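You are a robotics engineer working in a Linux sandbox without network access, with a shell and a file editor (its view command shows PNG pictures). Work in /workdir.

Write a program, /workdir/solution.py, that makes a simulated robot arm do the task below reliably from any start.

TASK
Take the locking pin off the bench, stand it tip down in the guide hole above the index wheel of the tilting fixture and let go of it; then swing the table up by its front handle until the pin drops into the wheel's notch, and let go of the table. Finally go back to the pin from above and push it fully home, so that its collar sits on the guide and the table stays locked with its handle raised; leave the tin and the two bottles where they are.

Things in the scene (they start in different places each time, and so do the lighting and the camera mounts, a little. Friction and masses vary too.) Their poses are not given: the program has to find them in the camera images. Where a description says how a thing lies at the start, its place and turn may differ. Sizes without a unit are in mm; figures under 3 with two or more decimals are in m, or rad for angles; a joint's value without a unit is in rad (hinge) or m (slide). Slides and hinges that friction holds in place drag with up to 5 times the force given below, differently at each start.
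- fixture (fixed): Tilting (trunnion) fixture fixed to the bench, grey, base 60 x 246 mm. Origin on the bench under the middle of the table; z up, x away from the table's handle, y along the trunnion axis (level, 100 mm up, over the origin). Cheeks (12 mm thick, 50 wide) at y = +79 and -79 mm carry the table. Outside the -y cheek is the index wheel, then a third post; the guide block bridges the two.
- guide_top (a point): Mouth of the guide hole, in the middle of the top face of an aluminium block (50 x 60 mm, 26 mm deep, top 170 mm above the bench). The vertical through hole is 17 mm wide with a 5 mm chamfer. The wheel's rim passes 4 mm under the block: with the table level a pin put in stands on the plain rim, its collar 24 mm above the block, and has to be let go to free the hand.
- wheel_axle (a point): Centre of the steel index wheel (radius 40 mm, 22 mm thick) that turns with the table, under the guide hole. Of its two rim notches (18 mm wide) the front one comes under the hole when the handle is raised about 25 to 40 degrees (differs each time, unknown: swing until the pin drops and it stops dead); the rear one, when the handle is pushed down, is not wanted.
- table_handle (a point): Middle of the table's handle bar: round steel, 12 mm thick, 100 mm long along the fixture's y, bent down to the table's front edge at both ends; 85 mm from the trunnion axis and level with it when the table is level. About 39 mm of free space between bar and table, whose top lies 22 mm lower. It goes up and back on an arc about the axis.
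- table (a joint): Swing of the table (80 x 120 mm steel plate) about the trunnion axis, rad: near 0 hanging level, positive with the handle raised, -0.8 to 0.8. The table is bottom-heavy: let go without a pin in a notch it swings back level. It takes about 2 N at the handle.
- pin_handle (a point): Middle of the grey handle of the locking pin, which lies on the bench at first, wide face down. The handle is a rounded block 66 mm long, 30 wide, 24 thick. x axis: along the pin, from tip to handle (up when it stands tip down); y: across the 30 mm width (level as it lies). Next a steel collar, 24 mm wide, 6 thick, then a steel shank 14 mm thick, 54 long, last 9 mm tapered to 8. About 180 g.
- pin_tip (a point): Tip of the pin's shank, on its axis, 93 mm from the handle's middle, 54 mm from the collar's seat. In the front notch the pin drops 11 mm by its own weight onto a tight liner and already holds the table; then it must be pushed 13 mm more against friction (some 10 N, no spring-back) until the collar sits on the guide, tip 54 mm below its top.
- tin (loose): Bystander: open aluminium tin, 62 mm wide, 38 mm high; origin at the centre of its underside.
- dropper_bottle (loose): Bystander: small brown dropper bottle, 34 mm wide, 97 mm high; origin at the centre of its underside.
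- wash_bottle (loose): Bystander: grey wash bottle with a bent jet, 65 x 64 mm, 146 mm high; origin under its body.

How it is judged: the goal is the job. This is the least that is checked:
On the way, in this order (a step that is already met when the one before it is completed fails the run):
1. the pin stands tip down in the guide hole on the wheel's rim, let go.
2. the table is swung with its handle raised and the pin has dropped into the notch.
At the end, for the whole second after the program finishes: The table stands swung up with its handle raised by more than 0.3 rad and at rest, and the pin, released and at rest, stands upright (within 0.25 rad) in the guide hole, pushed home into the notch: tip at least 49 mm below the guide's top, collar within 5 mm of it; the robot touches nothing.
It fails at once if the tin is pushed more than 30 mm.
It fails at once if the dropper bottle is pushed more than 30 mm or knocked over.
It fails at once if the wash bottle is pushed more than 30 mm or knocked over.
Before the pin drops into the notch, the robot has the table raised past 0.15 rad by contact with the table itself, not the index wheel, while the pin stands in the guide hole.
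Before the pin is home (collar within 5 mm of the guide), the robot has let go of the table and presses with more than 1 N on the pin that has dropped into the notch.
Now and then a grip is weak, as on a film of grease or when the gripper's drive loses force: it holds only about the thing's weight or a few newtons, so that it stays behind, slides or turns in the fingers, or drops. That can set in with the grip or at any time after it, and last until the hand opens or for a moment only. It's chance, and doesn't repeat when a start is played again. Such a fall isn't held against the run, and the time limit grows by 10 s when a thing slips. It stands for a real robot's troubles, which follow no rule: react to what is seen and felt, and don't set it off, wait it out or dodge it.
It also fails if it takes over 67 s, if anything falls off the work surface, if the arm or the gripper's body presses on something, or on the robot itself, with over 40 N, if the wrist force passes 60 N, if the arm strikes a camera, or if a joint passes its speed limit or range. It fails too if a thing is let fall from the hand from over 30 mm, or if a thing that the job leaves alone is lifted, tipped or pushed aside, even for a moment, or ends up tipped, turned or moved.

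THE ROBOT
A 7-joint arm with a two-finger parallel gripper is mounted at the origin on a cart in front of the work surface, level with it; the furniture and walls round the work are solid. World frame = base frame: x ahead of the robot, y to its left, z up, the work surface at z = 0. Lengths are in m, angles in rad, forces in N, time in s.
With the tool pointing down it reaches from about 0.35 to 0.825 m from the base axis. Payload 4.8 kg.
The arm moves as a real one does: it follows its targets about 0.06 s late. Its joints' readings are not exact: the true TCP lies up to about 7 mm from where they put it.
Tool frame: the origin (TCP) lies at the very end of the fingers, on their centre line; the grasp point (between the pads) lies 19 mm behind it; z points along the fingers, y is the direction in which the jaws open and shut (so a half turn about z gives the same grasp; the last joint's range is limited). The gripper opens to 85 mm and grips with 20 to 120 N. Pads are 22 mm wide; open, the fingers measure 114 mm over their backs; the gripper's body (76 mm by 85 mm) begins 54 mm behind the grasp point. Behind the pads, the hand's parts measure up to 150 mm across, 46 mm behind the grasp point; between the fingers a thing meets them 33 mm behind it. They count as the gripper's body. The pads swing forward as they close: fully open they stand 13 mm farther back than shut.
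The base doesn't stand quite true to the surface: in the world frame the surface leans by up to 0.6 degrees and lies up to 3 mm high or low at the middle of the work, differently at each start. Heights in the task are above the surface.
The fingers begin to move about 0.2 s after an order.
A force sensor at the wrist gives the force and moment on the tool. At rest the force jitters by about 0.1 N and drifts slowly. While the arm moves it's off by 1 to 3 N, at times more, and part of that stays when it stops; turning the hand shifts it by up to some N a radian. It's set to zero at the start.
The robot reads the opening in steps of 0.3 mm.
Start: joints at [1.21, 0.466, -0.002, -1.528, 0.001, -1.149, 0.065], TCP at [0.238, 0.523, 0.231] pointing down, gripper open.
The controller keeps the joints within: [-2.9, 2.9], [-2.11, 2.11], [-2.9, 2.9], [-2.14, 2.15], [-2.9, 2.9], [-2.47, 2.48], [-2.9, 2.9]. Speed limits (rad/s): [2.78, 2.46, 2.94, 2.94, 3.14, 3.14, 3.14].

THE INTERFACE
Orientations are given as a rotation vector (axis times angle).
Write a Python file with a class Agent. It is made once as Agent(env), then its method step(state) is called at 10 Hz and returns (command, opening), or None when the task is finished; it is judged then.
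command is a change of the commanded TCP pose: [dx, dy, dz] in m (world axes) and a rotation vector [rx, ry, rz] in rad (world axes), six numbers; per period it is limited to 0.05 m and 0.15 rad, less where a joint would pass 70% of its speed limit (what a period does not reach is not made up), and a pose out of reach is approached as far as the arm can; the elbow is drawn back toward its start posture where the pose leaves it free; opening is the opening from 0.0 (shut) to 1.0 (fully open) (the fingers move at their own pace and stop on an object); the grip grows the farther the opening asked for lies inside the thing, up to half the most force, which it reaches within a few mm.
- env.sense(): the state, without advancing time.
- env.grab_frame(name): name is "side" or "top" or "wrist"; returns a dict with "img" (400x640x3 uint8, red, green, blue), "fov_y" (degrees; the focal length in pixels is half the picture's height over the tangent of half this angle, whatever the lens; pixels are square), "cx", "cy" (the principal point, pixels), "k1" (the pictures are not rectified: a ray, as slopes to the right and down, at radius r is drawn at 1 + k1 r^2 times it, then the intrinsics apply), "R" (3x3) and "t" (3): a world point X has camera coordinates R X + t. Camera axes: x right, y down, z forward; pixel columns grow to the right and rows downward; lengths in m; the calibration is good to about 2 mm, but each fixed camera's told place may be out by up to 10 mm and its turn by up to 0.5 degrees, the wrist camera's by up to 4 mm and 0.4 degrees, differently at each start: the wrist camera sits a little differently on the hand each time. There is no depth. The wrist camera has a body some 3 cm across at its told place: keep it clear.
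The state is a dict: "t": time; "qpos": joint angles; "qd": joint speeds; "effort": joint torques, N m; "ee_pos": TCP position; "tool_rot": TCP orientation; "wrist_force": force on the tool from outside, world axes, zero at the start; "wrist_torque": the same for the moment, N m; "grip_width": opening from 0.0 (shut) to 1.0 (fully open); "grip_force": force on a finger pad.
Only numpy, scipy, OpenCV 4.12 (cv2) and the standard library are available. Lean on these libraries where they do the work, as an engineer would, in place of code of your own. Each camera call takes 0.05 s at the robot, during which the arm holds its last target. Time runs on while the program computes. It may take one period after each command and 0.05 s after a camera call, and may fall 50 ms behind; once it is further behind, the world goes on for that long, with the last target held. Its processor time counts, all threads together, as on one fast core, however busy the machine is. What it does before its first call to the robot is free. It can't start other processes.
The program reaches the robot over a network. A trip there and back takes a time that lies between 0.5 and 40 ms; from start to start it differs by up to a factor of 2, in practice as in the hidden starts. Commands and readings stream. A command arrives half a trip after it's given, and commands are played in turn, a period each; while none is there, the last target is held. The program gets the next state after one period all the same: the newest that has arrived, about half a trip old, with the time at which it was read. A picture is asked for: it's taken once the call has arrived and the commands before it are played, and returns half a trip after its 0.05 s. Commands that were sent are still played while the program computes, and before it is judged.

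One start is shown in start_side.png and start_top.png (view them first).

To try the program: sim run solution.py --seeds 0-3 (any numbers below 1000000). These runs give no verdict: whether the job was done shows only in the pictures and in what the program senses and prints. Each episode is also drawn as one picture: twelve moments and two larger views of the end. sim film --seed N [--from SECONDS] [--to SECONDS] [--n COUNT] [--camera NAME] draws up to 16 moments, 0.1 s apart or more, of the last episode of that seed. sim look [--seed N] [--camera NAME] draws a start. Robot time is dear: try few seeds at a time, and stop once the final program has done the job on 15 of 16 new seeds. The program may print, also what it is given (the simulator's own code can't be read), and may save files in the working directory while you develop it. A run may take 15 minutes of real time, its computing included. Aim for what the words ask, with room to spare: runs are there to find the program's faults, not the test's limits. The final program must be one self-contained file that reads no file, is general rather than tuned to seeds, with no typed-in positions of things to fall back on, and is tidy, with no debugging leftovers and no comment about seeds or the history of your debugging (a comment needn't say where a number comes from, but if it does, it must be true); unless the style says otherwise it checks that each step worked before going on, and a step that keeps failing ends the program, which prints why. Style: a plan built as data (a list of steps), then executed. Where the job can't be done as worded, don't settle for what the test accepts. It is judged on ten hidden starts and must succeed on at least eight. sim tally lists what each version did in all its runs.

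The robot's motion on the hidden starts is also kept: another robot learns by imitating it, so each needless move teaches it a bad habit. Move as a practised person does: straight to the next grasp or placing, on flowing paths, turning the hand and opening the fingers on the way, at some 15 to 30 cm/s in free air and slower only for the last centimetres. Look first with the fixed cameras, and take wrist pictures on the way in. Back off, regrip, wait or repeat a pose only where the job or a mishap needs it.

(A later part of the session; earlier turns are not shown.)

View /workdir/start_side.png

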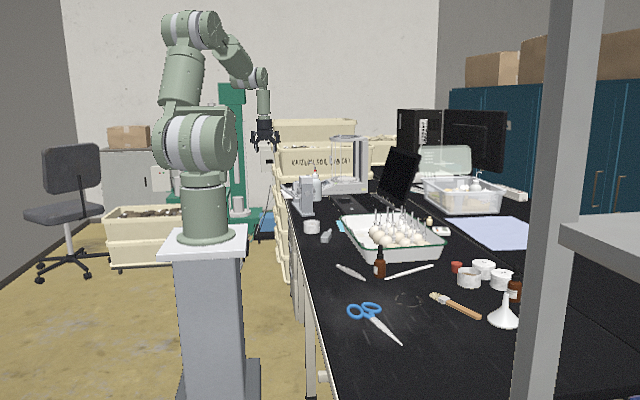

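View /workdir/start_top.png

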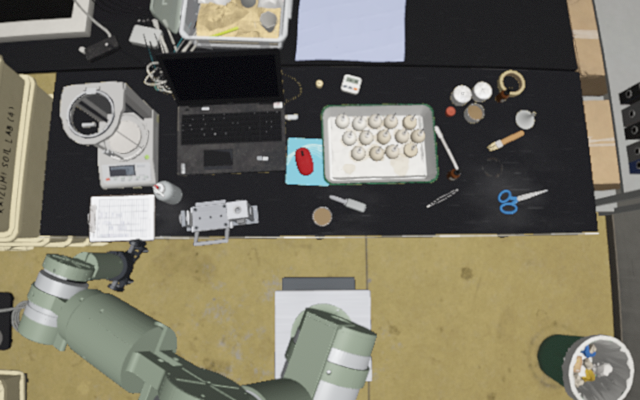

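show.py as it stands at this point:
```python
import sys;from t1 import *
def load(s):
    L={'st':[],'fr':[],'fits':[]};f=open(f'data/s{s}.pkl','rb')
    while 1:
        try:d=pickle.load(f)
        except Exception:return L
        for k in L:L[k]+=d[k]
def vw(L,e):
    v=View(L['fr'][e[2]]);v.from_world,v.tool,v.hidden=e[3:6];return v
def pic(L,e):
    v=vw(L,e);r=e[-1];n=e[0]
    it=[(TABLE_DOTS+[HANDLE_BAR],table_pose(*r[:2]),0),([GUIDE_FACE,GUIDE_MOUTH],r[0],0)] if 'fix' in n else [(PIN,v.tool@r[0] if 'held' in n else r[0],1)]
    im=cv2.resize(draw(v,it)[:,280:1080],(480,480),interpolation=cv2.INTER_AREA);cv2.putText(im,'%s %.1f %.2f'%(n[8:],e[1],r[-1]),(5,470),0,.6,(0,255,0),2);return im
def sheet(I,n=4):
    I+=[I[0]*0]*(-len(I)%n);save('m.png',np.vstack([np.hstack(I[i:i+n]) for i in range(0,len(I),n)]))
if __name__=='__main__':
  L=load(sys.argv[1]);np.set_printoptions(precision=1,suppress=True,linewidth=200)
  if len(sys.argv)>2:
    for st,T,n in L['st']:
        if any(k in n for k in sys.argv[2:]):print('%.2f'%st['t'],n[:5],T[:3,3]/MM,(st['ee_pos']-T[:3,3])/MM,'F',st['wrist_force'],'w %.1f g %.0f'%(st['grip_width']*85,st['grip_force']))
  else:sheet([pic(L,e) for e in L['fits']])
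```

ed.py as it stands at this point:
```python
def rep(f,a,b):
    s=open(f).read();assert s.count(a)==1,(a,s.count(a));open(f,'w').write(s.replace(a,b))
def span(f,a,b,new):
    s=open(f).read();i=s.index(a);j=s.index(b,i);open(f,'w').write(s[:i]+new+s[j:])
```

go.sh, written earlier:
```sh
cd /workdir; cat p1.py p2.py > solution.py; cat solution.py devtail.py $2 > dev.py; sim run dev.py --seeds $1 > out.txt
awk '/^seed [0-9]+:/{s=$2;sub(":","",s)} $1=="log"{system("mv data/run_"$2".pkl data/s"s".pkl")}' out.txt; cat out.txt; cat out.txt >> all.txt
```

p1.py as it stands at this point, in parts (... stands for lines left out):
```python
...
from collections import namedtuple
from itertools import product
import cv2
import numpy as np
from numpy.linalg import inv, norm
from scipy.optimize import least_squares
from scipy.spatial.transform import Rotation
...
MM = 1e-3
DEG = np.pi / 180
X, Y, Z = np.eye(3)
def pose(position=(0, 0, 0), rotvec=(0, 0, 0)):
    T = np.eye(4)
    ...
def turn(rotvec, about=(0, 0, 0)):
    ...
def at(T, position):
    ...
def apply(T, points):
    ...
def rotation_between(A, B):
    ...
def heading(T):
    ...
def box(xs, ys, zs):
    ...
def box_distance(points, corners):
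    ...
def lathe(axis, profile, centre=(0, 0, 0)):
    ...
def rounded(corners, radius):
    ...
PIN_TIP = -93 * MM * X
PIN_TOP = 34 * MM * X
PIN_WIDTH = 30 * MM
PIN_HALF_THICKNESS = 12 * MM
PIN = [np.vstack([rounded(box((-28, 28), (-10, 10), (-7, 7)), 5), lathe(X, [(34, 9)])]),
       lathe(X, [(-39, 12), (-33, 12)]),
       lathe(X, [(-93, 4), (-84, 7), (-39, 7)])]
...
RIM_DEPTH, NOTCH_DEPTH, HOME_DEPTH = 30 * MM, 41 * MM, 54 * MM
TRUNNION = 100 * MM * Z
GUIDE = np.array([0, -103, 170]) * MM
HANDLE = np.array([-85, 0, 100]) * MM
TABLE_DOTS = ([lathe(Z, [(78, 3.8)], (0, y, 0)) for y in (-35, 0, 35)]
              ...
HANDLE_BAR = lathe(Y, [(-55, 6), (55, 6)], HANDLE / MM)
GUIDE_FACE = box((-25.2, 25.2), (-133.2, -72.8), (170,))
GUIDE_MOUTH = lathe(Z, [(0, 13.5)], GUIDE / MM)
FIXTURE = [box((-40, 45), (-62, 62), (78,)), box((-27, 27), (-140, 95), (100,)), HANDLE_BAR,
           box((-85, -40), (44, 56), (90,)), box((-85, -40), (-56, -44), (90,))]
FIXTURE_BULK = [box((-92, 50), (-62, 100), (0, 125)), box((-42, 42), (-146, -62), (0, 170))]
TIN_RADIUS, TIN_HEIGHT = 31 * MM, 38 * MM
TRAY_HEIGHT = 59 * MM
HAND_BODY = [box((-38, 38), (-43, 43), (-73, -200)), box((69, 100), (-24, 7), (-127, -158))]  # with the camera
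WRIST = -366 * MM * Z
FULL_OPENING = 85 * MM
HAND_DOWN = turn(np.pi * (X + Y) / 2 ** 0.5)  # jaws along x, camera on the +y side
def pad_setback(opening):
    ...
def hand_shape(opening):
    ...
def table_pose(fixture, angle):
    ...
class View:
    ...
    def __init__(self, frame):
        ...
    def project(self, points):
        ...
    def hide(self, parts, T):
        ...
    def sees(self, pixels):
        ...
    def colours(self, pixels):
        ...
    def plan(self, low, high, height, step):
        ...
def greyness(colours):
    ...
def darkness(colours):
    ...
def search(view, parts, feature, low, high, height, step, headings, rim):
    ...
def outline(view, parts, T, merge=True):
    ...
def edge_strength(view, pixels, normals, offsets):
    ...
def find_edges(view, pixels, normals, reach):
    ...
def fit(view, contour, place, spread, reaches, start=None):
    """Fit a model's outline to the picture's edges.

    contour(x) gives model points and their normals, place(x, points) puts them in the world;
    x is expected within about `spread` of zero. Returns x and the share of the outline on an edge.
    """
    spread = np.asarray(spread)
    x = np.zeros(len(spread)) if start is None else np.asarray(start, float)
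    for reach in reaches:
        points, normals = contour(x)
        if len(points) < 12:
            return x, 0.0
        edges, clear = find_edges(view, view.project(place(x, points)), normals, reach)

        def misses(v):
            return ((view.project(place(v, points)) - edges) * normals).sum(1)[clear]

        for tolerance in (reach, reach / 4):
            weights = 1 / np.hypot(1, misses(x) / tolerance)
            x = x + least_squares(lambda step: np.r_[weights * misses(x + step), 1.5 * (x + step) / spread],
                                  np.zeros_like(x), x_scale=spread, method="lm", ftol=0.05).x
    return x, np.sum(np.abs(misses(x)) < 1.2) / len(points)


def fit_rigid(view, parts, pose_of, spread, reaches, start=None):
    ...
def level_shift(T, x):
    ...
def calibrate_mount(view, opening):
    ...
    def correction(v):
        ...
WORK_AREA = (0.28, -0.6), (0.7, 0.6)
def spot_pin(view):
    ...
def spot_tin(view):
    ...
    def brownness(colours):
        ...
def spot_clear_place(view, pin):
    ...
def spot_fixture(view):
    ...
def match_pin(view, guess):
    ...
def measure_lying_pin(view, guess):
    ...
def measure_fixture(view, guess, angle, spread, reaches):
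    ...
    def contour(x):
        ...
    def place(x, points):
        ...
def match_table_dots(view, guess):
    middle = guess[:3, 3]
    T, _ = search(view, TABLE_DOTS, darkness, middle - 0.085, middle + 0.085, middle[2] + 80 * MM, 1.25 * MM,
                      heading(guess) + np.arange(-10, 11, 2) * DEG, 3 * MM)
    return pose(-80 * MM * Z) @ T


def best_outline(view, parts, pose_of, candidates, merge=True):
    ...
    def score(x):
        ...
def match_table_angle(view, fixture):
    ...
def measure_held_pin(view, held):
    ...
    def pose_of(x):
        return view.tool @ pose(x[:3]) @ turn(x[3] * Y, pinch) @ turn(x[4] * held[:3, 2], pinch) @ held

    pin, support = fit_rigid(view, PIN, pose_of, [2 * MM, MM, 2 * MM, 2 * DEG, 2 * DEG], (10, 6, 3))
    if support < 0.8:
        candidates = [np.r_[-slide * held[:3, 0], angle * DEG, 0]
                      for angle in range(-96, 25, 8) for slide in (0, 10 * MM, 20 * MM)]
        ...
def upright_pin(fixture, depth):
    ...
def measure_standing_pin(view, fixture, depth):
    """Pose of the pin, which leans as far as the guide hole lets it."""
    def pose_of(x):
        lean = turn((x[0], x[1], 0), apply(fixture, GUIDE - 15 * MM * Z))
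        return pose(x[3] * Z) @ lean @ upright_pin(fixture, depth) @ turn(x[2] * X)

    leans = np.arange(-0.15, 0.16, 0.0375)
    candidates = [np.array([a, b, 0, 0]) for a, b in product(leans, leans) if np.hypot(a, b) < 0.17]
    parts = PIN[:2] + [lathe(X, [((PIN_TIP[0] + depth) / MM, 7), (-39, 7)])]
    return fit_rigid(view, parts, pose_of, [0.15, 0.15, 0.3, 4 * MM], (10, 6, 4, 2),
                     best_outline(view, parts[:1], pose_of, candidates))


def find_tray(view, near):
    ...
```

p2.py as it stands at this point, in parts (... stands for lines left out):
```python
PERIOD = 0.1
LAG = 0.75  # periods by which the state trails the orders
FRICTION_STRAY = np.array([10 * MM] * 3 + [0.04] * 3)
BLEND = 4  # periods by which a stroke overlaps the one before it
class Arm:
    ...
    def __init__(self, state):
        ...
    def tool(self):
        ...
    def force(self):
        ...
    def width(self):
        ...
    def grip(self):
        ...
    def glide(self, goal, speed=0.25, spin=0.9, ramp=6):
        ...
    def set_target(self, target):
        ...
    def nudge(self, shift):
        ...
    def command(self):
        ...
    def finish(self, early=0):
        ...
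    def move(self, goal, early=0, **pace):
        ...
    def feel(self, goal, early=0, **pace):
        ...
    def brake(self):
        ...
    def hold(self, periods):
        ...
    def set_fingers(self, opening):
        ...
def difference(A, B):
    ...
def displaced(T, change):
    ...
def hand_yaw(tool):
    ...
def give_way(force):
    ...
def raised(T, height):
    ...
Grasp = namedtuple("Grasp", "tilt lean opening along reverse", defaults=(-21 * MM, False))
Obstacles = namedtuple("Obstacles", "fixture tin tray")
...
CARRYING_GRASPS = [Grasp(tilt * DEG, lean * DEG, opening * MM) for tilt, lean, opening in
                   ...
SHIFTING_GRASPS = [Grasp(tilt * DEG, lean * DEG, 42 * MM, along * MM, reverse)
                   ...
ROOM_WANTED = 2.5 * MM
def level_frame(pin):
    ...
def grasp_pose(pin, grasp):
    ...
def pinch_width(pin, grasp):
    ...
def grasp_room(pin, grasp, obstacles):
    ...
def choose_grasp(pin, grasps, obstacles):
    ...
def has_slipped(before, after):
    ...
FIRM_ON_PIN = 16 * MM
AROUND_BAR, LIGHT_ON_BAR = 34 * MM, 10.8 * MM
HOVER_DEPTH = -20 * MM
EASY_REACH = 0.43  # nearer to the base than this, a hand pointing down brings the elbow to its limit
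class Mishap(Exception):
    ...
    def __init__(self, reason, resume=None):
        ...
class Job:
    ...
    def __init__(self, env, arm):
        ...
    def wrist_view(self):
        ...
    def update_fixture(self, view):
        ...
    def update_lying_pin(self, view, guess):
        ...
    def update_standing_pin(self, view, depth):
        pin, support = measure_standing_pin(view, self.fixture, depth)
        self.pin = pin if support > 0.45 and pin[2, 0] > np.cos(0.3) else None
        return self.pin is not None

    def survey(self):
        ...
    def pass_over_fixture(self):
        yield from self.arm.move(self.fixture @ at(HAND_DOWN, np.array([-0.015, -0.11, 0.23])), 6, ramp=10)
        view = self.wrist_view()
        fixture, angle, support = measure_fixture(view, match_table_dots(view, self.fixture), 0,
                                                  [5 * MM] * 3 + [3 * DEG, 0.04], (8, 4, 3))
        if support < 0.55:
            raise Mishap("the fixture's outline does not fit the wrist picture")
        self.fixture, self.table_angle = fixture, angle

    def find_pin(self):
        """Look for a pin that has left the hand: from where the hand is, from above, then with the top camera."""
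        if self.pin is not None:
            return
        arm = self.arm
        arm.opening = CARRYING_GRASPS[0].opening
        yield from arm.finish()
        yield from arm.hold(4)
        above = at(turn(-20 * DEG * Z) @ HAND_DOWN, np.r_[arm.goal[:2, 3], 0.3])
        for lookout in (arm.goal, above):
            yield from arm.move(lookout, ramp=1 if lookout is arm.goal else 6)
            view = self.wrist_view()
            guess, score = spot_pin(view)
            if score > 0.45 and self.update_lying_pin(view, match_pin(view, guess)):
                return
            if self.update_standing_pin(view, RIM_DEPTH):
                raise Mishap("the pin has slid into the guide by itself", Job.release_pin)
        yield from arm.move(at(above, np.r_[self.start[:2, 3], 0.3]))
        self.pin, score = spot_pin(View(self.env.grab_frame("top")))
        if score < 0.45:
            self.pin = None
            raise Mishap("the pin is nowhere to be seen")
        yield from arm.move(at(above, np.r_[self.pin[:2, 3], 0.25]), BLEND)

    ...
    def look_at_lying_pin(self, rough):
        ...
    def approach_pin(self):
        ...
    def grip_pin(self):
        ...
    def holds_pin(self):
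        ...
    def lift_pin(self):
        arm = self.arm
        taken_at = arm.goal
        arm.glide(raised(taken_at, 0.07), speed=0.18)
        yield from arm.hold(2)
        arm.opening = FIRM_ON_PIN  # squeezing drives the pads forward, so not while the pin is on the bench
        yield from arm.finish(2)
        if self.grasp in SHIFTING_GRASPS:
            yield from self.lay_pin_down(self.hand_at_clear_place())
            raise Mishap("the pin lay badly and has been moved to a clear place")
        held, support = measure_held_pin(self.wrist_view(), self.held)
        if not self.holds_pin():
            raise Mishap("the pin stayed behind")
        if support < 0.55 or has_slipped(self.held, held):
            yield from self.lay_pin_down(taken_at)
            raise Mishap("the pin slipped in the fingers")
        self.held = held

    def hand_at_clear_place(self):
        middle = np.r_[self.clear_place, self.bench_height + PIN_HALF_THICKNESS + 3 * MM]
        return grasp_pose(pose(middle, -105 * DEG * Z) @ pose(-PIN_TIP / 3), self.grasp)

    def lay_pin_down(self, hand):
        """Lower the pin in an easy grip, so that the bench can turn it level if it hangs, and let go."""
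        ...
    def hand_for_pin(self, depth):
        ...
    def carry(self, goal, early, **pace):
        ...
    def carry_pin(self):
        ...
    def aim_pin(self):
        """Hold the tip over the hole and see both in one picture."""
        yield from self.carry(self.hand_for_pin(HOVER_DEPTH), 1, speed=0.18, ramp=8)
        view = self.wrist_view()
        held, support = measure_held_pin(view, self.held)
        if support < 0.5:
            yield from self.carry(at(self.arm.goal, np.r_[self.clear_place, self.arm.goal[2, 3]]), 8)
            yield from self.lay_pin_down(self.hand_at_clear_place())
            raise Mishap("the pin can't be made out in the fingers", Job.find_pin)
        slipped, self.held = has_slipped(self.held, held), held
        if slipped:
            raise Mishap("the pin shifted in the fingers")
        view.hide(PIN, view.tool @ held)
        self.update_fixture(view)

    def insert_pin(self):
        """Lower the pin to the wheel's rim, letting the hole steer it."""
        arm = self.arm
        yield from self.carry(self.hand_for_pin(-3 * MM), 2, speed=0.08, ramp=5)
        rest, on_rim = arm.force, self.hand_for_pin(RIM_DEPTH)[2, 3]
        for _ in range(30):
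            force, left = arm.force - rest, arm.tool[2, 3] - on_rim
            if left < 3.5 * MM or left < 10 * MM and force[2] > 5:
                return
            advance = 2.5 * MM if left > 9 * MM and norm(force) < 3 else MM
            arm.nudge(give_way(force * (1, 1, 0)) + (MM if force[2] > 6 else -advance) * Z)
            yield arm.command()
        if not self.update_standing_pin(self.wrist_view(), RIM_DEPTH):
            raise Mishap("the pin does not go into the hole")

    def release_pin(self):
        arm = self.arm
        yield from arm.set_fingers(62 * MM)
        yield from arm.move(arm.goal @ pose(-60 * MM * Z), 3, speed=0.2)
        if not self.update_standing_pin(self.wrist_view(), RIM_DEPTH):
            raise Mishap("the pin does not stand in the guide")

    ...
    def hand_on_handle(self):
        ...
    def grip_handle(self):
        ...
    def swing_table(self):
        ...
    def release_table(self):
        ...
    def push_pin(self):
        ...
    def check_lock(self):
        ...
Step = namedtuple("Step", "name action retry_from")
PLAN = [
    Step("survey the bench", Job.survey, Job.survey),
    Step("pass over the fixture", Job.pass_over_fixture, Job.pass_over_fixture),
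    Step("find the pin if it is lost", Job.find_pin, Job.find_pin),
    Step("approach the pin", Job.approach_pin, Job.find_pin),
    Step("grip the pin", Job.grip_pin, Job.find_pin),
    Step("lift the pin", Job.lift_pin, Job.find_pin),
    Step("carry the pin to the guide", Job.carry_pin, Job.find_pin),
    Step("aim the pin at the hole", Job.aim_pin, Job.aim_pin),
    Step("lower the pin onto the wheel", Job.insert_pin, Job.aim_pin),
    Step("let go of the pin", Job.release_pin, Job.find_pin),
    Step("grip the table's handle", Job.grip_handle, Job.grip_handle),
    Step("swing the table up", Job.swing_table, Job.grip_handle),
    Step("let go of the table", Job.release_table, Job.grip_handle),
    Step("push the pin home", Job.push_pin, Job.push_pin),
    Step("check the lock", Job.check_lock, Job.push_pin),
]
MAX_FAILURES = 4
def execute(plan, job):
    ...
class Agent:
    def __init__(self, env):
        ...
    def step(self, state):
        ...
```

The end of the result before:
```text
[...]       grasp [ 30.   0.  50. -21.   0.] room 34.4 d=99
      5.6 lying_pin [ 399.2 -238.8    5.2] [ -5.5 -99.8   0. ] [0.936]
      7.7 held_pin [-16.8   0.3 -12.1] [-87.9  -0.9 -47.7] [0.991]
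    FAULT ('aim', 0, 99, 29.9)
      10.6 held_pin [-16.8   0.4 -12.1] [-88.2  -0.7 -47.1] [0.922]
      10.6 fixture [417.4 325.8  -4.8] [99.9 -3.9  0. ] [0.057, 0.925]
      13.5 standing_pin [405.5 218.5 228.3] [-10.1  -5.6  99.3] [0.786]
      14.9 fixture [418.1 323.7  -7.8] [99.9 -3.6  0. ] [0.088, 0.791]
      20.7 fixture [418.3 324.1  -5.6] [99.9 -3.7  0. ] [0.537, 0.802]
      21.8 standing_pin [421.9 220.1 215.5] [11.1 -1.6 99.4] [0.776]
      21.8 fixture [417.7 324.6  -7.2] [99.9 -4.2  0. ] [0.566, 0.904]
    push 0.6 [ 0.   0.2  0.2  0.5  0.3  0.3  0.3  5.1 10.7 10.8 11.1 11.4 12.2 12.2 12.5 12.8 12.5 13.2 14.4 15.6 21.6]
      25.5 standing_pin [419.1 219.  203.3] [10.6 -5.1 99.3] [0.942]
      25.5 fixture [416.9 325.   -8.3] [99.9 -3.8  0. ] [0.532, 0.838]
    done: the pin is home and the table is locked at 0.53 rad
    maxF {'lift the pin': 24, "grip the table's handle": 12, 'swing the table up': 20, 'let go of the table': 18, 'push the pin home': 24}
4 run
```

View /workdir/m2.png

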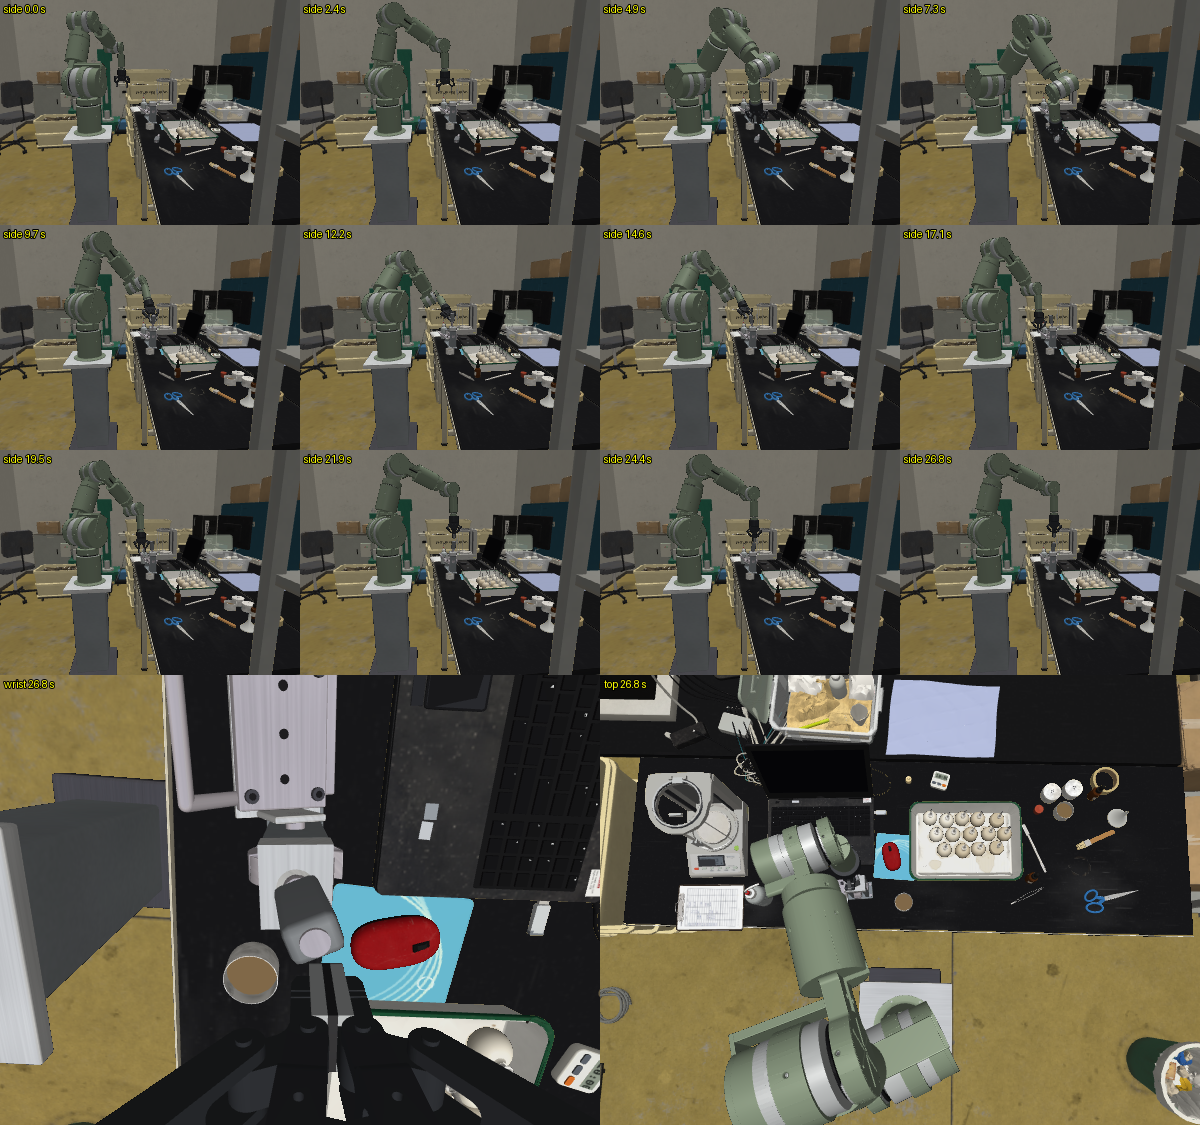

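```bash
cd /workdir; cat > t4.py <<'E'
from show import *
I=[]
for s in range(12):
    L=load(s);F=L['fits'];fx=[e for e in F if 'fix' in e[0]];f=fx[0][-1][0]
    top=View(L['fr'][0]);t=spot_fixture(top)[0];v=vw(L,fx[0]);d=match_table_dots(v,t)
    neg=[measure_standing_pin(vw(L,e),f,RIM_DEPTH) for e in fx[:2]]
    print(s,'top err',((t-f)[:2,3]/MM).round(),round((heading(t)-heading(f))/DEG),'dots err',((d-f)[:2,3]/MM).round(),round((heading(d)-heading(f))/DEG),'neg standing',[(round(n[1],2),round(n[0][2,3]-f[2,3],3)) for n in neg],'tin',spot_tin(top),'clear',spot_clear_place(top,spot_pin(top)[0]))
    if s in(11,6):I+=[pic(L,fx[0]),pic(L,fx[1]),pic(L,[e for e in F if 'stand' in e[0]][0])]
    if s==10:I.append(pic(L,F[3]))
    if s==2:I.append(pic(L,[e for e in F if 'stand' in e[0]][0]))
sheet(I)
E
python3 t4.py
```

View /workdir/m.png

```text
0 top err [12.  7.] 2 dots err [-0. -1.] 0 neg standing [(np.float64(0.18), np.float64(0.23)), (np.float64(0.32), np.float64(0.232))] tin [0.408 0.024] clear [ 0.45  -0.165]
1 top err [-3.  9.] -5 dots err [-2.  0.] -1 neg standing [(np.float64(0.18), np.float64(0.23)), (np.float64(0.26), np.float64(0.231))] tin [0.416 0.06 ] clear [ 0.425 -0.2  ]
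2 top err [13.  1.] -5 dots err [-1.  0.] 1 neg standing [(np.float64(0.23), np.float64(0.231)), (np.float64(0.45), np.float64(0.233))] tin [0.424 0.036] clear [ 0.435 -0.205]
3 top err [  5. -11.] -6 dots err [-2.  0.] 0 neg standing [(np.float64(0.23), np.float64(0.232)), (np.float64(0.23), np.float64(0.229))] tin [0.412 0.004] clear [ 0.415 -0.155]
4 top err [-3.  3.] -5 dots err [-1. -1.] 1 neg standing [(np.float64(0.29), np.float64(0.23)), (np.float64(0.34), np.float64(0.229))] tin [0.432 0.024] clear [ 0.4  -0.22]
5 top err [ 4. -8.] -6 dots err [-1. -0.] 0 neg standing [(np.float64(0.18), np.float64(0.232)), (np.float64(0.36), np.float64(0.234))] tin [0.38  0.052] clear [ 0.41 -0.26]
6 top err [ 2. -6.] -5 dots err [-2.  0.] -1 neg standing [(np.float64(0.23), np.float64(0.233)), (np.float64(0.27), np.float64(0.232))] tin [0.424 0.012] clear [ 0.445 -0.23 ]
7 top err [ 2. -2.] -2 dots err [-1. -0.] 0 neg standing [(np.float64(0.14), np.float64(0.232)), (np.float64(0.32), np.float64(0.231))] tin [ 0.38  -0.008] clear [ 0.42 -0.18]
8 top err [  4. -10.] -7 dots err [-1. -1.] -1 neg standing [(np.float64(0.19), np.float64(0.236)), (np.float64(0.27), np.float64(0.23))] tin [ 0.42  -0.028] clear [ 0.405 -0.25 ]
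9 top err [14. -1.] -7 dots err [-2. -1.] -1 neg standing [(np.float64(0.09), np.float64(0.231)), (np.float64(0.22), np.float64(0.23))] tin [0.412 0.012] clear [ 0.455 -0.12 ]
10 top err [5. 5.] -1 dots err [-1.  0.] -1 neg standing [(np.float64(0.16), np.float64(0.231)), (np.float64(0.42), np.float64(0.234))] tin [0.412 0.056] clear [ 0.405 -0.185]
11 top err [-14.   1.] -4 dots err [-2. -0.] 0 neg standing [(np.float64(0.09), np.float64(0.234)), (np.float64(0.23), np.float64(0.234))] tin [ 0.388 -0.004] clear [ 0.39 -0.21]
```

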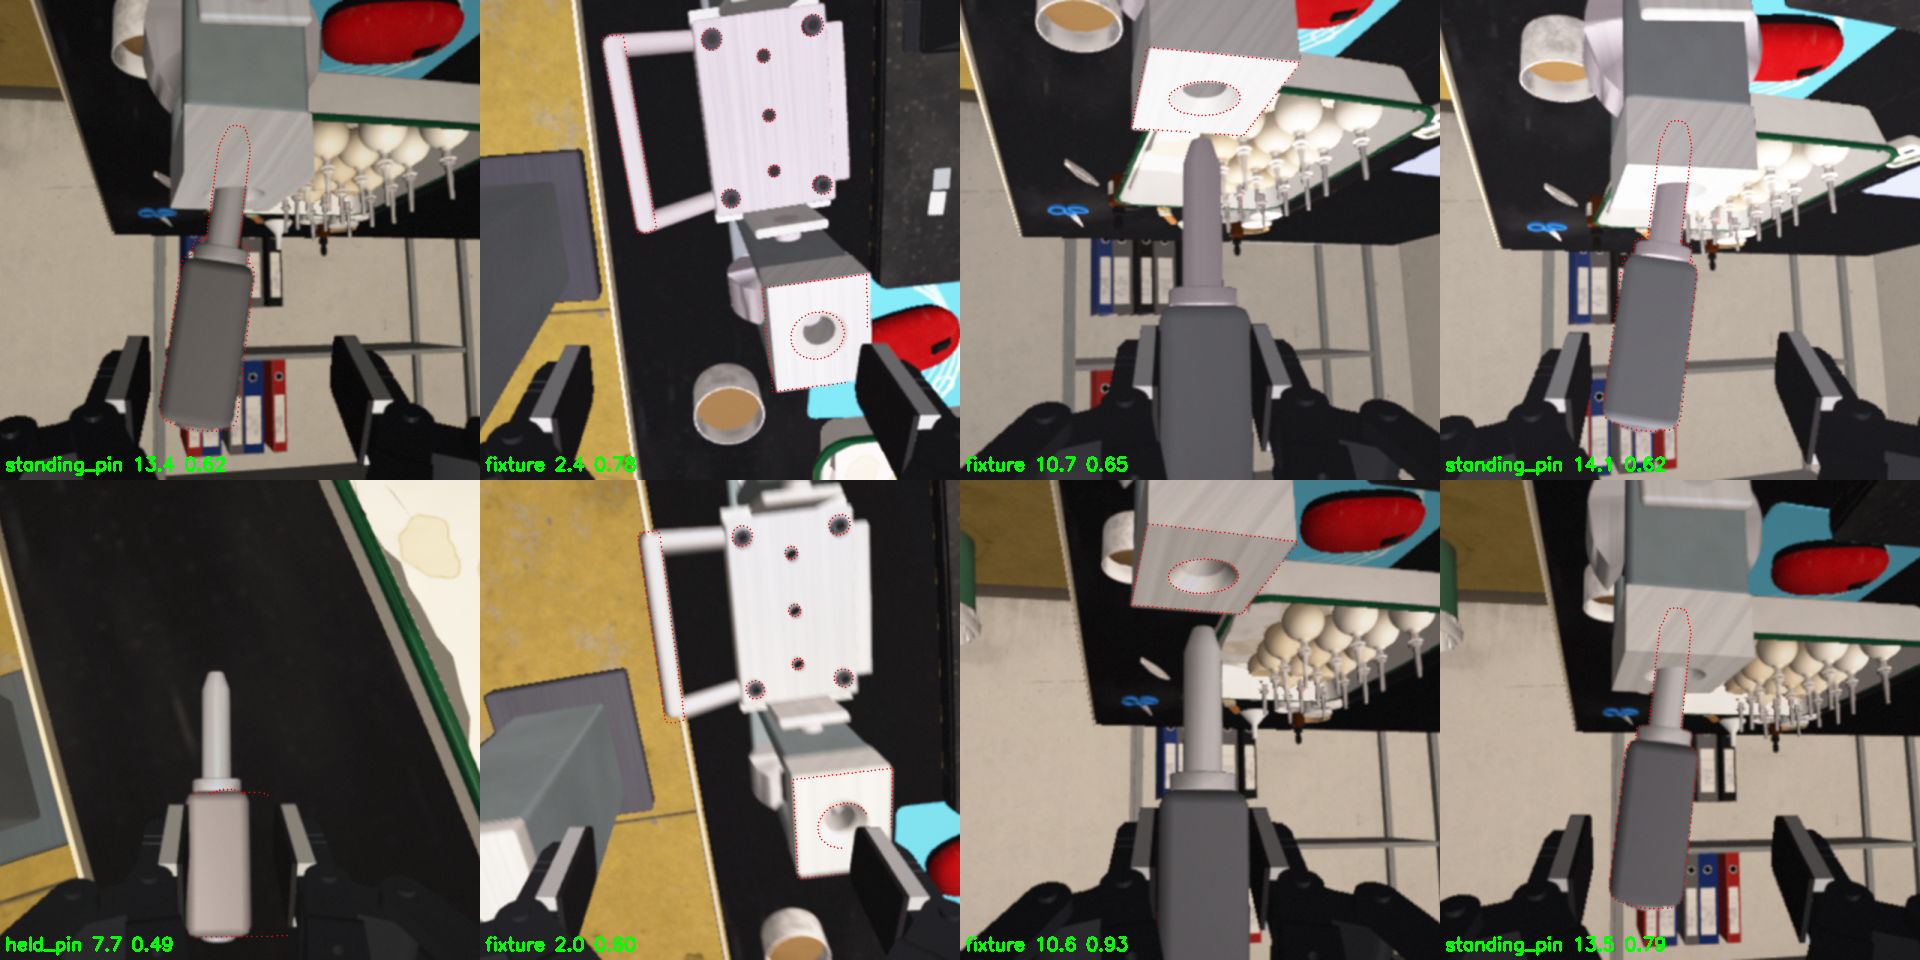

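```bash
cd /workdir; python3 - <<'E'
from ed import *
rep('p1.py',"< 1.2) / len(points)","< 1.2) / max(len(points), 70)")
rep('p1.py',"np.arange(-10, 11, 2)","np.arange(-14, 15, 2)")
rep('p1.py',"for slide in (0, 10 * MM, 20 * MM)]","for slide in np.arange(0, 41, 10) * MM]")
rep('p1.py',"return pose(x[3] * Z) @ lean","return pose(x[3:]) @ lean")
rep('p1.py',"np.array([a, b, 0, 0])","np.array([a, b, 0, 0, 0, 0])")
rep('p1.py',"[0.15, 0.15, 0.3, 4 * MM]","[0.15, 0.15, 0.3, 0.5 * MM, 0.5 * MM, 3 * MM]")
rep('p2.py',"support > 0.45 and pin","support > 0.5 and pin")
rep('p2.py',"""        if support < 0.55:
            raise Mishap("the fixture's""","""        if support < 0.5:
            yield from self.arm.finish()
            raise Mishap("the fixture's""")
span('p2.py',"        held, support = measure_held_pin(self.wrist_view(), self.held)","    def hand_at_clear",'''        view = self.wrist_view()
        held, support = measure_held_pin(view, self.held)
        if self.holds_pin() and support > 0.55 and not has_slipped(self.held, held):
            self.held = held
        elif not self.holds_pin() or self.update_lying_pin(view, taken_at @ self.held):
            raise Mishap("the pin stayed behind")
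        else:
            yield from self.lay_pin_down(taken_at)
            raise Mishap("the pin slipped in the fingers")

''')
span('p2.py',"        for _ in range(30):","        if not self.update_standing_pin(self.wrist_view(), RIM_DEPTH):\n            raise Mishap(\"the pin does not go",'''        blocked = 0
        for _ in range(45):
            force, left = arm.force - rest, arm.tool[2, 3] - on_rim
            if left < 3.5 * MM or left < 10 * MM and force[2] > 5:
                return
            blocked += force[2] > 6
            if blocked > 5 and force[2] < 6:
                break
            advance = 2.2 * MM if left > 9 * MM and norm(force) < 3 else MM
            arm.nudge(give_way(force) + (MM if force[2] > 6 else -advance) * Z)
            yield arm.command()
''')
E
sed "s/FAULTS/[('carry',11,2,32),('carry',16,2,32),('aim',9,2,31),('carry',2,3,29.75)]/" fault.py > f.py; bash go.sh 12-15 f.py | grep -v 'drawn\|swing 0\|push -\|fixture'; bash go.sh 16-19 | grep -v 'drawn\|fixture'
```

```text
seed 12: ran (26.98 s, 0.36 s of it while the program computed)
  peaks (forces smoothed over 0.04 s; joint_speed as a share of its limit): {'wrist_N': 29.64, 'joint_speed': 0.55}
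  printed:
    log 3
      4.6 lying_pin [ 425.6 -255.9    7.8] [  -1. -100.    0.] [0.932]
      grasp [ 30.   0.  50. -21.   0.] room 11.3 d=73
      5.7 lying_pin [ 425.8 -255.7    9.2] [  -1. -100.    0.] [0.957]
      7.8 held_pin [-16.7   0.3 -11.5] [-88.3   0.1 -46.9] [1.0]
    FAULT ('carry', 2, 3, 29.75)
      10.7 held_pin [-16.5   0.5 -11.9] [-88.2   0.6 -47.2] [0.87]
      14.1 standing_pin [439.8 193.7 231.1] [-5.5  0.8 99.8] [0.823]
      22.3 standing_pin [452.5 195.  217.3] [12.   6.3 99.1] [0.907]
    push 1.8 [ 0.   5.2 -0.2 -0.3 -0.7 -0.8 -0.8 -0.3 10.6 11.1 10.5 10.5 10.6 11.2 11.8 12.5 12.9 17.8]
      25.6 standing_pin [451.1 192.9 205.3] [14.   1.7 99. ] [0.929]
    done: the pin is home and the table is locked at 0.50 rad
    maxF {"grip the table's handle": 17, 'swing the table up': 30, 'let go of the table': 14, 'push the pin home': 22}
seed 13: stopped at 22.31 s: the arm or the gripper's body pressed on something with over 40 N (gripper body on balance_c13) (22.31 s, 1.47 s of it while the program computed)
  peaks (forces smoothed over 0.04 s; joint_speed as a share of its limit): {'wrist_N': 50.46, 'joint_speed': 0.79}
  printed:
    log 1
      4.7 lying_pin [ 410.6 -242.2    5.9] [-31.4 -95.    0. ] [0.917]
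      grasp [ 30.   0.  50. -21.   0.] room 30.7 d=83
      5.8 lying_pin [ 410.5 -242.4    6.3] [-31.5 -94.9   0. ] [0.95]
      7.9 held_pin [-16.8   0.3 -12. ] [-88.4  -0.4 -46.8] [0.991]
    FAULT ('carry', 16, 2, 32)
    10.0 s, aim the pin at the hole: the pin dropped
      10.8 lying_pin [ 460.5 -423.2   16.4] [ 37.7 -92.6   0. ] [0.171]
      10.8 lying_pin [ 463.1 -423.    16. ] [ 40.1 -91.6   0. ] [0.171]
      10.8 standing_pin [466.3 170.4 232.8] [-2.4 -6.7 99.7] [0.323]
      13.1 lying_pin [495.3 -14.3   8.3] [ 56.3 -82.6   0. ] [0.859]
      13.1 lying_pin [494.5 -13.2  12. ] [ 55.  -83.5   0. ] [0.701]
      14.6 lying_pin [482.1   0.6   7.9] [ 53.4 -84.6   0. ] [0.489]
      14.6 lying_pin [480.7  -0.7   7.5] [ 50.9 -86.1   0. ] [0.279]
    14.6 s, approach the pin: the pin does not lie where it was expected
      15.6 lying_pin [481.1   3.7  11.2] [ 53.3 -84.6   0. ] [0.434]
      15.6 lying_pin [480.5   4.4  15.3] [ 52.2 -85.3   0. ] [0.253]
      15.6 standing_pin [462.4 187.2 229.8] [-7.5 14.9 98.6] [0.0]
      17.2 lying_pin [487.    2.4   8. ] [ 59.4 -80.5   0. ] [0.534]
      17.2 lying_pin [484.6   4.2  11.1] [ 57.4 -81.9   0. ] [0.466]
      17.2 standing_pin [464.  161.6 229.3] [ -5.4 -17.9  98.2] [0.029]
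seed 14: ran (26.57 s, 0.35 s of it while the program computed)
  peaks (forces smoothed over 0.04 s; joint_speed as a share of its limit): {'wrist_N': 20.42, 'joint_speed': 0.44}
  printed:
    log 2
      4.7 lying_pin [ 453.2 -247.1    6.7] [-26.6 -96.4   0. ] [0.924]
      grasp [ 25.  10.  43. -21.   0.] room 3.0 d=39
      5.7 lying_pin [ 453.4 -247.2    8.7] [-26.7 -96.4   0. ] [0.923]
      7.7 held_pin [-19.1  -0.8  -7. ] [-91.3  -0.  -40.7] [0.966]
    FAULT ('aim', 9, 2, 31)
      10.6 held_pin [-19.1  -0.6  -6.9] [-91.7   0.3 -39.9] [0.933]
      13.5 standing_pin [480.3 177.3 230.3] [-17.5   2.2  98.4] [0.695]
      21.4 standing_pin [502.3 175.7 214.5] [13.5  1.2 99.1] [0.819]
      25.2 standing_pin [499.5 175.2 205.1] [13.1 -2.3 99.1] [0.918]
    done: the pin is home and the table is locked at 0.44 rad
    maxF {'lift the pin': 15, "grip the table's handle": 10, 'swing the table up': 17, 'let go of the table': 13, 'push the pin home': 20}
seed 15: ran (56.07 s, 1.3 s of it while the program computed)
  peaks (forces smoothed over 0.04 s; joint_speed as a share of its limit): {'wrist_N': 23.73, 'joint_speed': 0.55}
  printed:
    log 0
      4.6 lying_pin [ 464.2 -246.1    0.8] [ -4.3 -99.9   0. ] [0.9]
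      grasp [  0.  20.  42. -15.   0.] room 4.3 d=34
      6.3 lying_pin [ 462.7 -245.     3.3] [ -5.3 -99.9   0. ] [0.938]
    11.9 s, lift the pin: the pin lay badly and has been moved to a clear place
      12.4 lying_pin [ 435.  -239.1    4. ] [-26.4 -96.5   0. ] [0.98]
      12.4 lying_pin [ 436.7 -239.     4.3] [-24.2 -97.    0. ] [0.787]
      13.8 lying_pin [ 436.9 -237.6   -0.4] [-25.6 -96.7   0. ] [0.932]
      13.8 lying_pin [ 436.8 -238.     7.1] [-25.1 -96.8   0. ] [0.568]
      grasp [ 30.   0.  50. -21.   0.] room 5.8 d=58
      15.0 lying_pin [ 437.2 -237.7    0.4] [-25.7 -96.6   0. ] [0.891]
      15.0 lying_pin [ 437.3 -237.3    1.7] [-25.6 -96.7   0. ] [0.732]
      17.0 held_pin [-16.5   0.3 -11.3] [-89.    0.  -45.5] [0.983]
    FAULT ('carry', 11, 2, 32)
    18.7 s, carry the pin to the guide: the pin dropped
      19.5 lying_pin [428.1 -31.4  11.1] [-58.8 -80.9   0. ] [0.547]
      19.5 lying_pin [429.6 -33.2  10. ] [-56.6 -82.4   0. ] [0.5]
      19.5 standing_pin [401.  177.2 230.7] [ 3.9 11.1 99.3] [0.143]
      21.2 lying_pin [418.6 -13.8  12.3] [-62.3 -78.2   0. ] [0.648]
      21.2 lying_pin [418.6 -12.8  16.4] [-62.1 -78.4   0. ] [0.6]
      22.8 lying_pin [424.7   2.4  18.9] [-64.8 -76.1   0. ] [0.787]
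      22.8 lying_pin [422.   -0.2  28.3] [-65. -76.   0.] [0.518]
      grasp [  0. -20.  42. -15.   0.] room -10.5 d=52
    22.8 s, approach the pin: there is no room for the hand beside the pin
      23.7 lying_pin [420.6  -1.9  27.8] [-64.6 -76.3   0. ] [0.784]
      23.7 lying_pin [420.9  -3.3  35.4] [-63.3 -77.4   0. ] [0.556]
      grasp [  0. -20.  42.  15.   0.] room -2.8 d=55
      25.5 lying_pin [419.1  -2.3  38.4] [-65.6 -75.4   0. ] [0.672]
      25.5 lying_pin [421.6  -3.2  38.5] [-63.1 -77.5   0. ] [0.365]
    31.9 s, lift the pin: the pin lay badly and has been moved to a clear place
      32.4 lying_pin [ 451.1 -245.9    2.3] [ 11.8 -99.3   0. ] [0.916]
      32.4 lying_pin [ 450.9 -245.3    7.1] [ 10.3 -99.5   0. ] [0.794]
      33.9 lying_pin [ 453.8 -244.3   -1.4] [ 11.6 -99.3   0. ] [0.945]
      33.9 lying_pin [ 453.8 -244.8    6.8] [ 11.7 -99.3   0. ] [0.503]
      grasp [ 20.  15.  42. -21.   0.] room 6.0 d=47
      35.0 lying_pin [ 453.7 -244.9    1.8] [ 10.8 -99.4   0. ] [0.918]
      35.0 lying_pin [ 454.1 -244.5    5.2] [ 12.3 -99.2   0. ] [0.721]
      36.9 held_pin [-19.2  -1.   -4.4] [-94.9   0.3 -31.6] [0.884]
      40.0 held_pin [-18.8  -0.8  -3.9] [-95.1   0.6 -30.9] [0.934]
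      42.9 standing_pin [387.  174.9 230.3] [-14.5   3.5  98.9] [0.669]
      51.0 standing_pin [406.  168.3 218.4] [11.  -2.2 99.4] [0.867]
      54.6 standing_pin [402.9 166.4 205. ] [11.3 -7.1 99.1] [0.9]
    done: the pin is home and the table is locked at 0.45 rad
    maxF {'lift the pin': 20, "grip the table's handle": 21, 'swing the table up': 23, 'let go of the table': 11, 'push the pin home': 21}
4 run
seed 16: ran (25.99 s, 0.35 s of it while the program computed)
  peaks (forces smoothed over 0.04 s; joint_speed as a share of its limit): {'wrist_N': 19.88, 'joint_speed': 0.54}
  printed:
    log 2
      4.2 lying_pin [ 417.1 -117.     7.8] [-18.1 -98.3   0. ] [0.965]
      grasp [ 30.   0.  50. -21.   0.] room 21.1 d=77
      5.3 lying_pin [ 416.9 -116.9    8.9] [-18.1 -98.3   0. ] [0.944]
      7.4 held_pin [-16.8   0.3 -12.5] [-88.3  -0.4 -46.9] [0.974]
      10.1 held_pin [-16.5   0.5 -13.1] [-88.1  -0.1 -47.3] [0.938]
      13.0 standing_pin [478.3 227.5 231.7] [-6.7  0.1 99.8] [0.809]
    swing 0.73 [0.6 0.8 2.1 3.  4.7 4.2 3.8 3.3 3.7 4.1 3.8 3.8 3.6 3.9 4.  3.9 3.7 3.8 2.5 3.8 4.2 4.1 4.5 4.8 3.9 4.7 4.4 4.9 5.3 6.5 7.5 9.8]
      21.2 standing_pin [492.6 229.1 218. ] [12.9  4.5 99.1] [0.872]
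    push 0.8 [ 0.   5.7  0.3  0.1 -0.2 -0.1 -0.3  0.2  1.1 11.  11.4 11.  11.2 12.4 12.3 13.1 13.4 13.3 18. ]
      24.6 standing_pin [491.  227.6 206.2] [14.4  0.9 99. ] [0.971]
    done: the pin is home and the table is locked at 0.45 rad
    maxF {'lift the pin': 14, 'swing the table up': 22, 'let go of the table': 10, 'push the pin home': 20}
seed 17: ran (27.6 s, 0.37 s of it while the program computed)
  peaks (forces smoothed over 0.04 s; joint_speed as a share of its limit): {'wrist_N': 30.03, 'joint_speed': 0.53}
  printed:
    log 1
      4.9 lying_pin [ 414.1 -297.6    3.9] [-17.5 -98.5   0. ] [0.923]
      grasp [ 30.   0.  50. -21.   0.] room 27.4 d=85
      6.0 lying_pin [ 413.6 -297.5    5.2] [-17.6 -98.4   0. ] [0.947]
      8.1 held_pin [-16.7   0.3 -12. ] [-88.6  -0.2 -46.3] [1.0]
      11.0 held_pin [-16.7   0.4 -12.1] [-88.7   0.  -46.2] [0.957]
      14.0 standing_pin [472.7 164.5 233.1] [-14.   -7.1  98.8] [0.857]
    swing 0.75 [0.7 1.6 0.9 1.6 1.9 3.3 4.1 2.5 3.8 2.6 1.9 2.8 3.4 3.  2.8 3.2 4.  3.6 2.9 1.9 3.1 3.7 3.7 5.2 4.5 4.5 4.6 4.7 4.1 4.9 4.8 6.4 9.5]
      22.1 standing_pin [491.4 169.5 219.6] [12.5 -0.8 99.2] [0.844]
    push -1.9 [ 0.   0.2 -0.5  0.5  0.2 -0.1 -0.  -0.2  5.8  9.3  9.5  9.4  9.2  9.3 10.1 10.3 10.  10.5 10.7 11.  10.8 11.  11.5 11.4 15.1 20.1]
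      26.2 standing_pin [489.3 168.9 208.3] [12.8 -4.8 99.1] [0.932]
    done: the pin is home and the table is locked at 0.53 rad
    maxF {"grip the table's handle": 15, 'swing the table up': 30, 'let go of the table': 11, 'push the pin home': 22}
seed 18: ran (33.4 s, 0.6 s of it while the program computed)
  peaks (forces smoothed over 0.04 s; joint_speed as a share of its limit): {'wrist_N': 25.91, 'joint_speed': 0.5}
  printed:
    log 0
      4.5 lying_pin [ 465.3 -216.9    8.3] [ -5.9 -99.8   0. ] [0.918]
      grasp [ 0. 20. 42. 15.  0.] room 2.7 d=30
      6.2 lying_pin [ 464.4 -216.6   10.1] [ -6.6 -99.8   0. ] [0.918]
    8.7 s, lift the pin: the pin lay badly and has been moved to a clear place
      9.4 lying_pin [ 458.3 -213.9    9.6] [ -3.3 -99.9   0. ] [0.942]
      9.4 lying_pin [ 459.5 -213.4   10.6] [  -1.3 -100.     0. ] [0.757]
      11.0 lying_pin [ 460.  -212.5    8.3] [  -2.8 -100.     0. ] [0.918]
      11.0 lying_pin [ 460.6 -212.9   14. ] [  -1.2 -100.     0. ] [0.557]
      grasp [ 15.  18.  42. -21.   0.] room 3.9 d=37
      12.2 lying_pin [ 459.6 -213.    10.3] [ -3.5 -99.9   0. ] [0.925]
      12.2 lying_pin [ 460.9 -212.7   10.9] [  -1.4 -100.     0. ] [0.771]
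      14.2 held_pin [-20.5  -1.6  -2.7] [-96.8   0.3 -25. ] [0.943]
      17.2 held_pin [-20.5  -1.5  -2.6] [-97.    0.5 -24.5] [0.877]
      20.2 standing_pin [441.1 213.7 232.6] [-13.6  21.3  96.7] [0.569]
    swing 0.66 [ 1.1  1.6  1.9  2.1  1.7  3.3  3.9  3.3  2.7  2.6  2.9  3.2  3.4  1.6  2.6  3.3  4.1  4.5  3.9  4.1  4.2  4.4  4.2  5.1  5.3  7.7 10.4]
      28.2 standing_pin [459.2 194.5 220. ] [11.  -1.7 99.4] [0.886]
    push -0.5 [ 0.  -0.4 -0.5  0.6  0.2 -0.5  0.1  0.4  9.   8.7  8.7  8.4  8.6  8.6  8.8  9.4  9.4  9.4  9.6  9.6 10.3 13.3 18.8]
      32.0 standing_pin [457.  194.2 208.8] [11.9 -4.6 99.2] [0.986]
    done: the pin is home and the table is locked at 0.36 rad
    maxF {"grip the table's handle": 11, 'swing the table up': 26, 'let go of the table': 12, 'push the pin home': 21}
seed 19: ran (27.07 s, 0.35 s of it while the program computed)
  peaks (forces smoothed over 0.04 s; joint_speed as a share of its limit): {'wrist_N': 21.37, 'joint_speed': 0.51}
  printed:
    log 3
      4.3 lying_pin [ 408.7 -199.1    4.2] [-38.1 -92.5   0. ] [0.888]
      grasp [ 30.   0.  50. -21.   0.] room 32.7 d=82
      5.5 lying_pin [ 408.8 -197.9    4.6] [-38.  -92.5   0. ] [0.946]
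      7.5 held_pin [-16.9   0.3 -11.8] [-89.   -0.3 -45.6] [0.965]
      10.4 held_pin [-16.9   0.3 -11.8] [-89.4  -0.2 -44.9] [0.921]
      13.3 standing_pin [421.8 220.2 231.6] [-2.8 15.8 98.7] [0.683]
    swing 0.78 [1.3 1.8 2.7 3.  3.5 2.6 4.1 4.4 3.6 4.5 3.3 3.1 3.7 3.5 3.4 3.9 3.7 3.9 3.3 3.4 1.3 2.6 3.6 3.8 3.7 4.  4.  4.8 4.  3.7 4.4 4.4 5.1 6.1 9.1]
      21.7 standing_pin [432.  205.9 218.5] [12.1 -2.4 99.2] [0.812]
    push -1.4 [ 0.  -0.2  0.2  0.2  0.7  0.2  0.2  0.3  0.9  9.7  9.8  9.2  9.6 10.1  9.9 10.2 10.1 10.1 10.2 10.9 10.9 10.9 10.9 11.6 16.4]
      25.7 standing_pin [429.3 205.7 207.8] [11.8 -5.5 99.2] [0.957]
    done: the pin is home and the table is locked at 0.53 rad
    maxF {'lift the pin': 20, 'let go of the pin': 20, "grip the table's handle": 12, 'swing the table up': 21, 'let go of the table': 13, 'push the pin home': 17}
4 run
```

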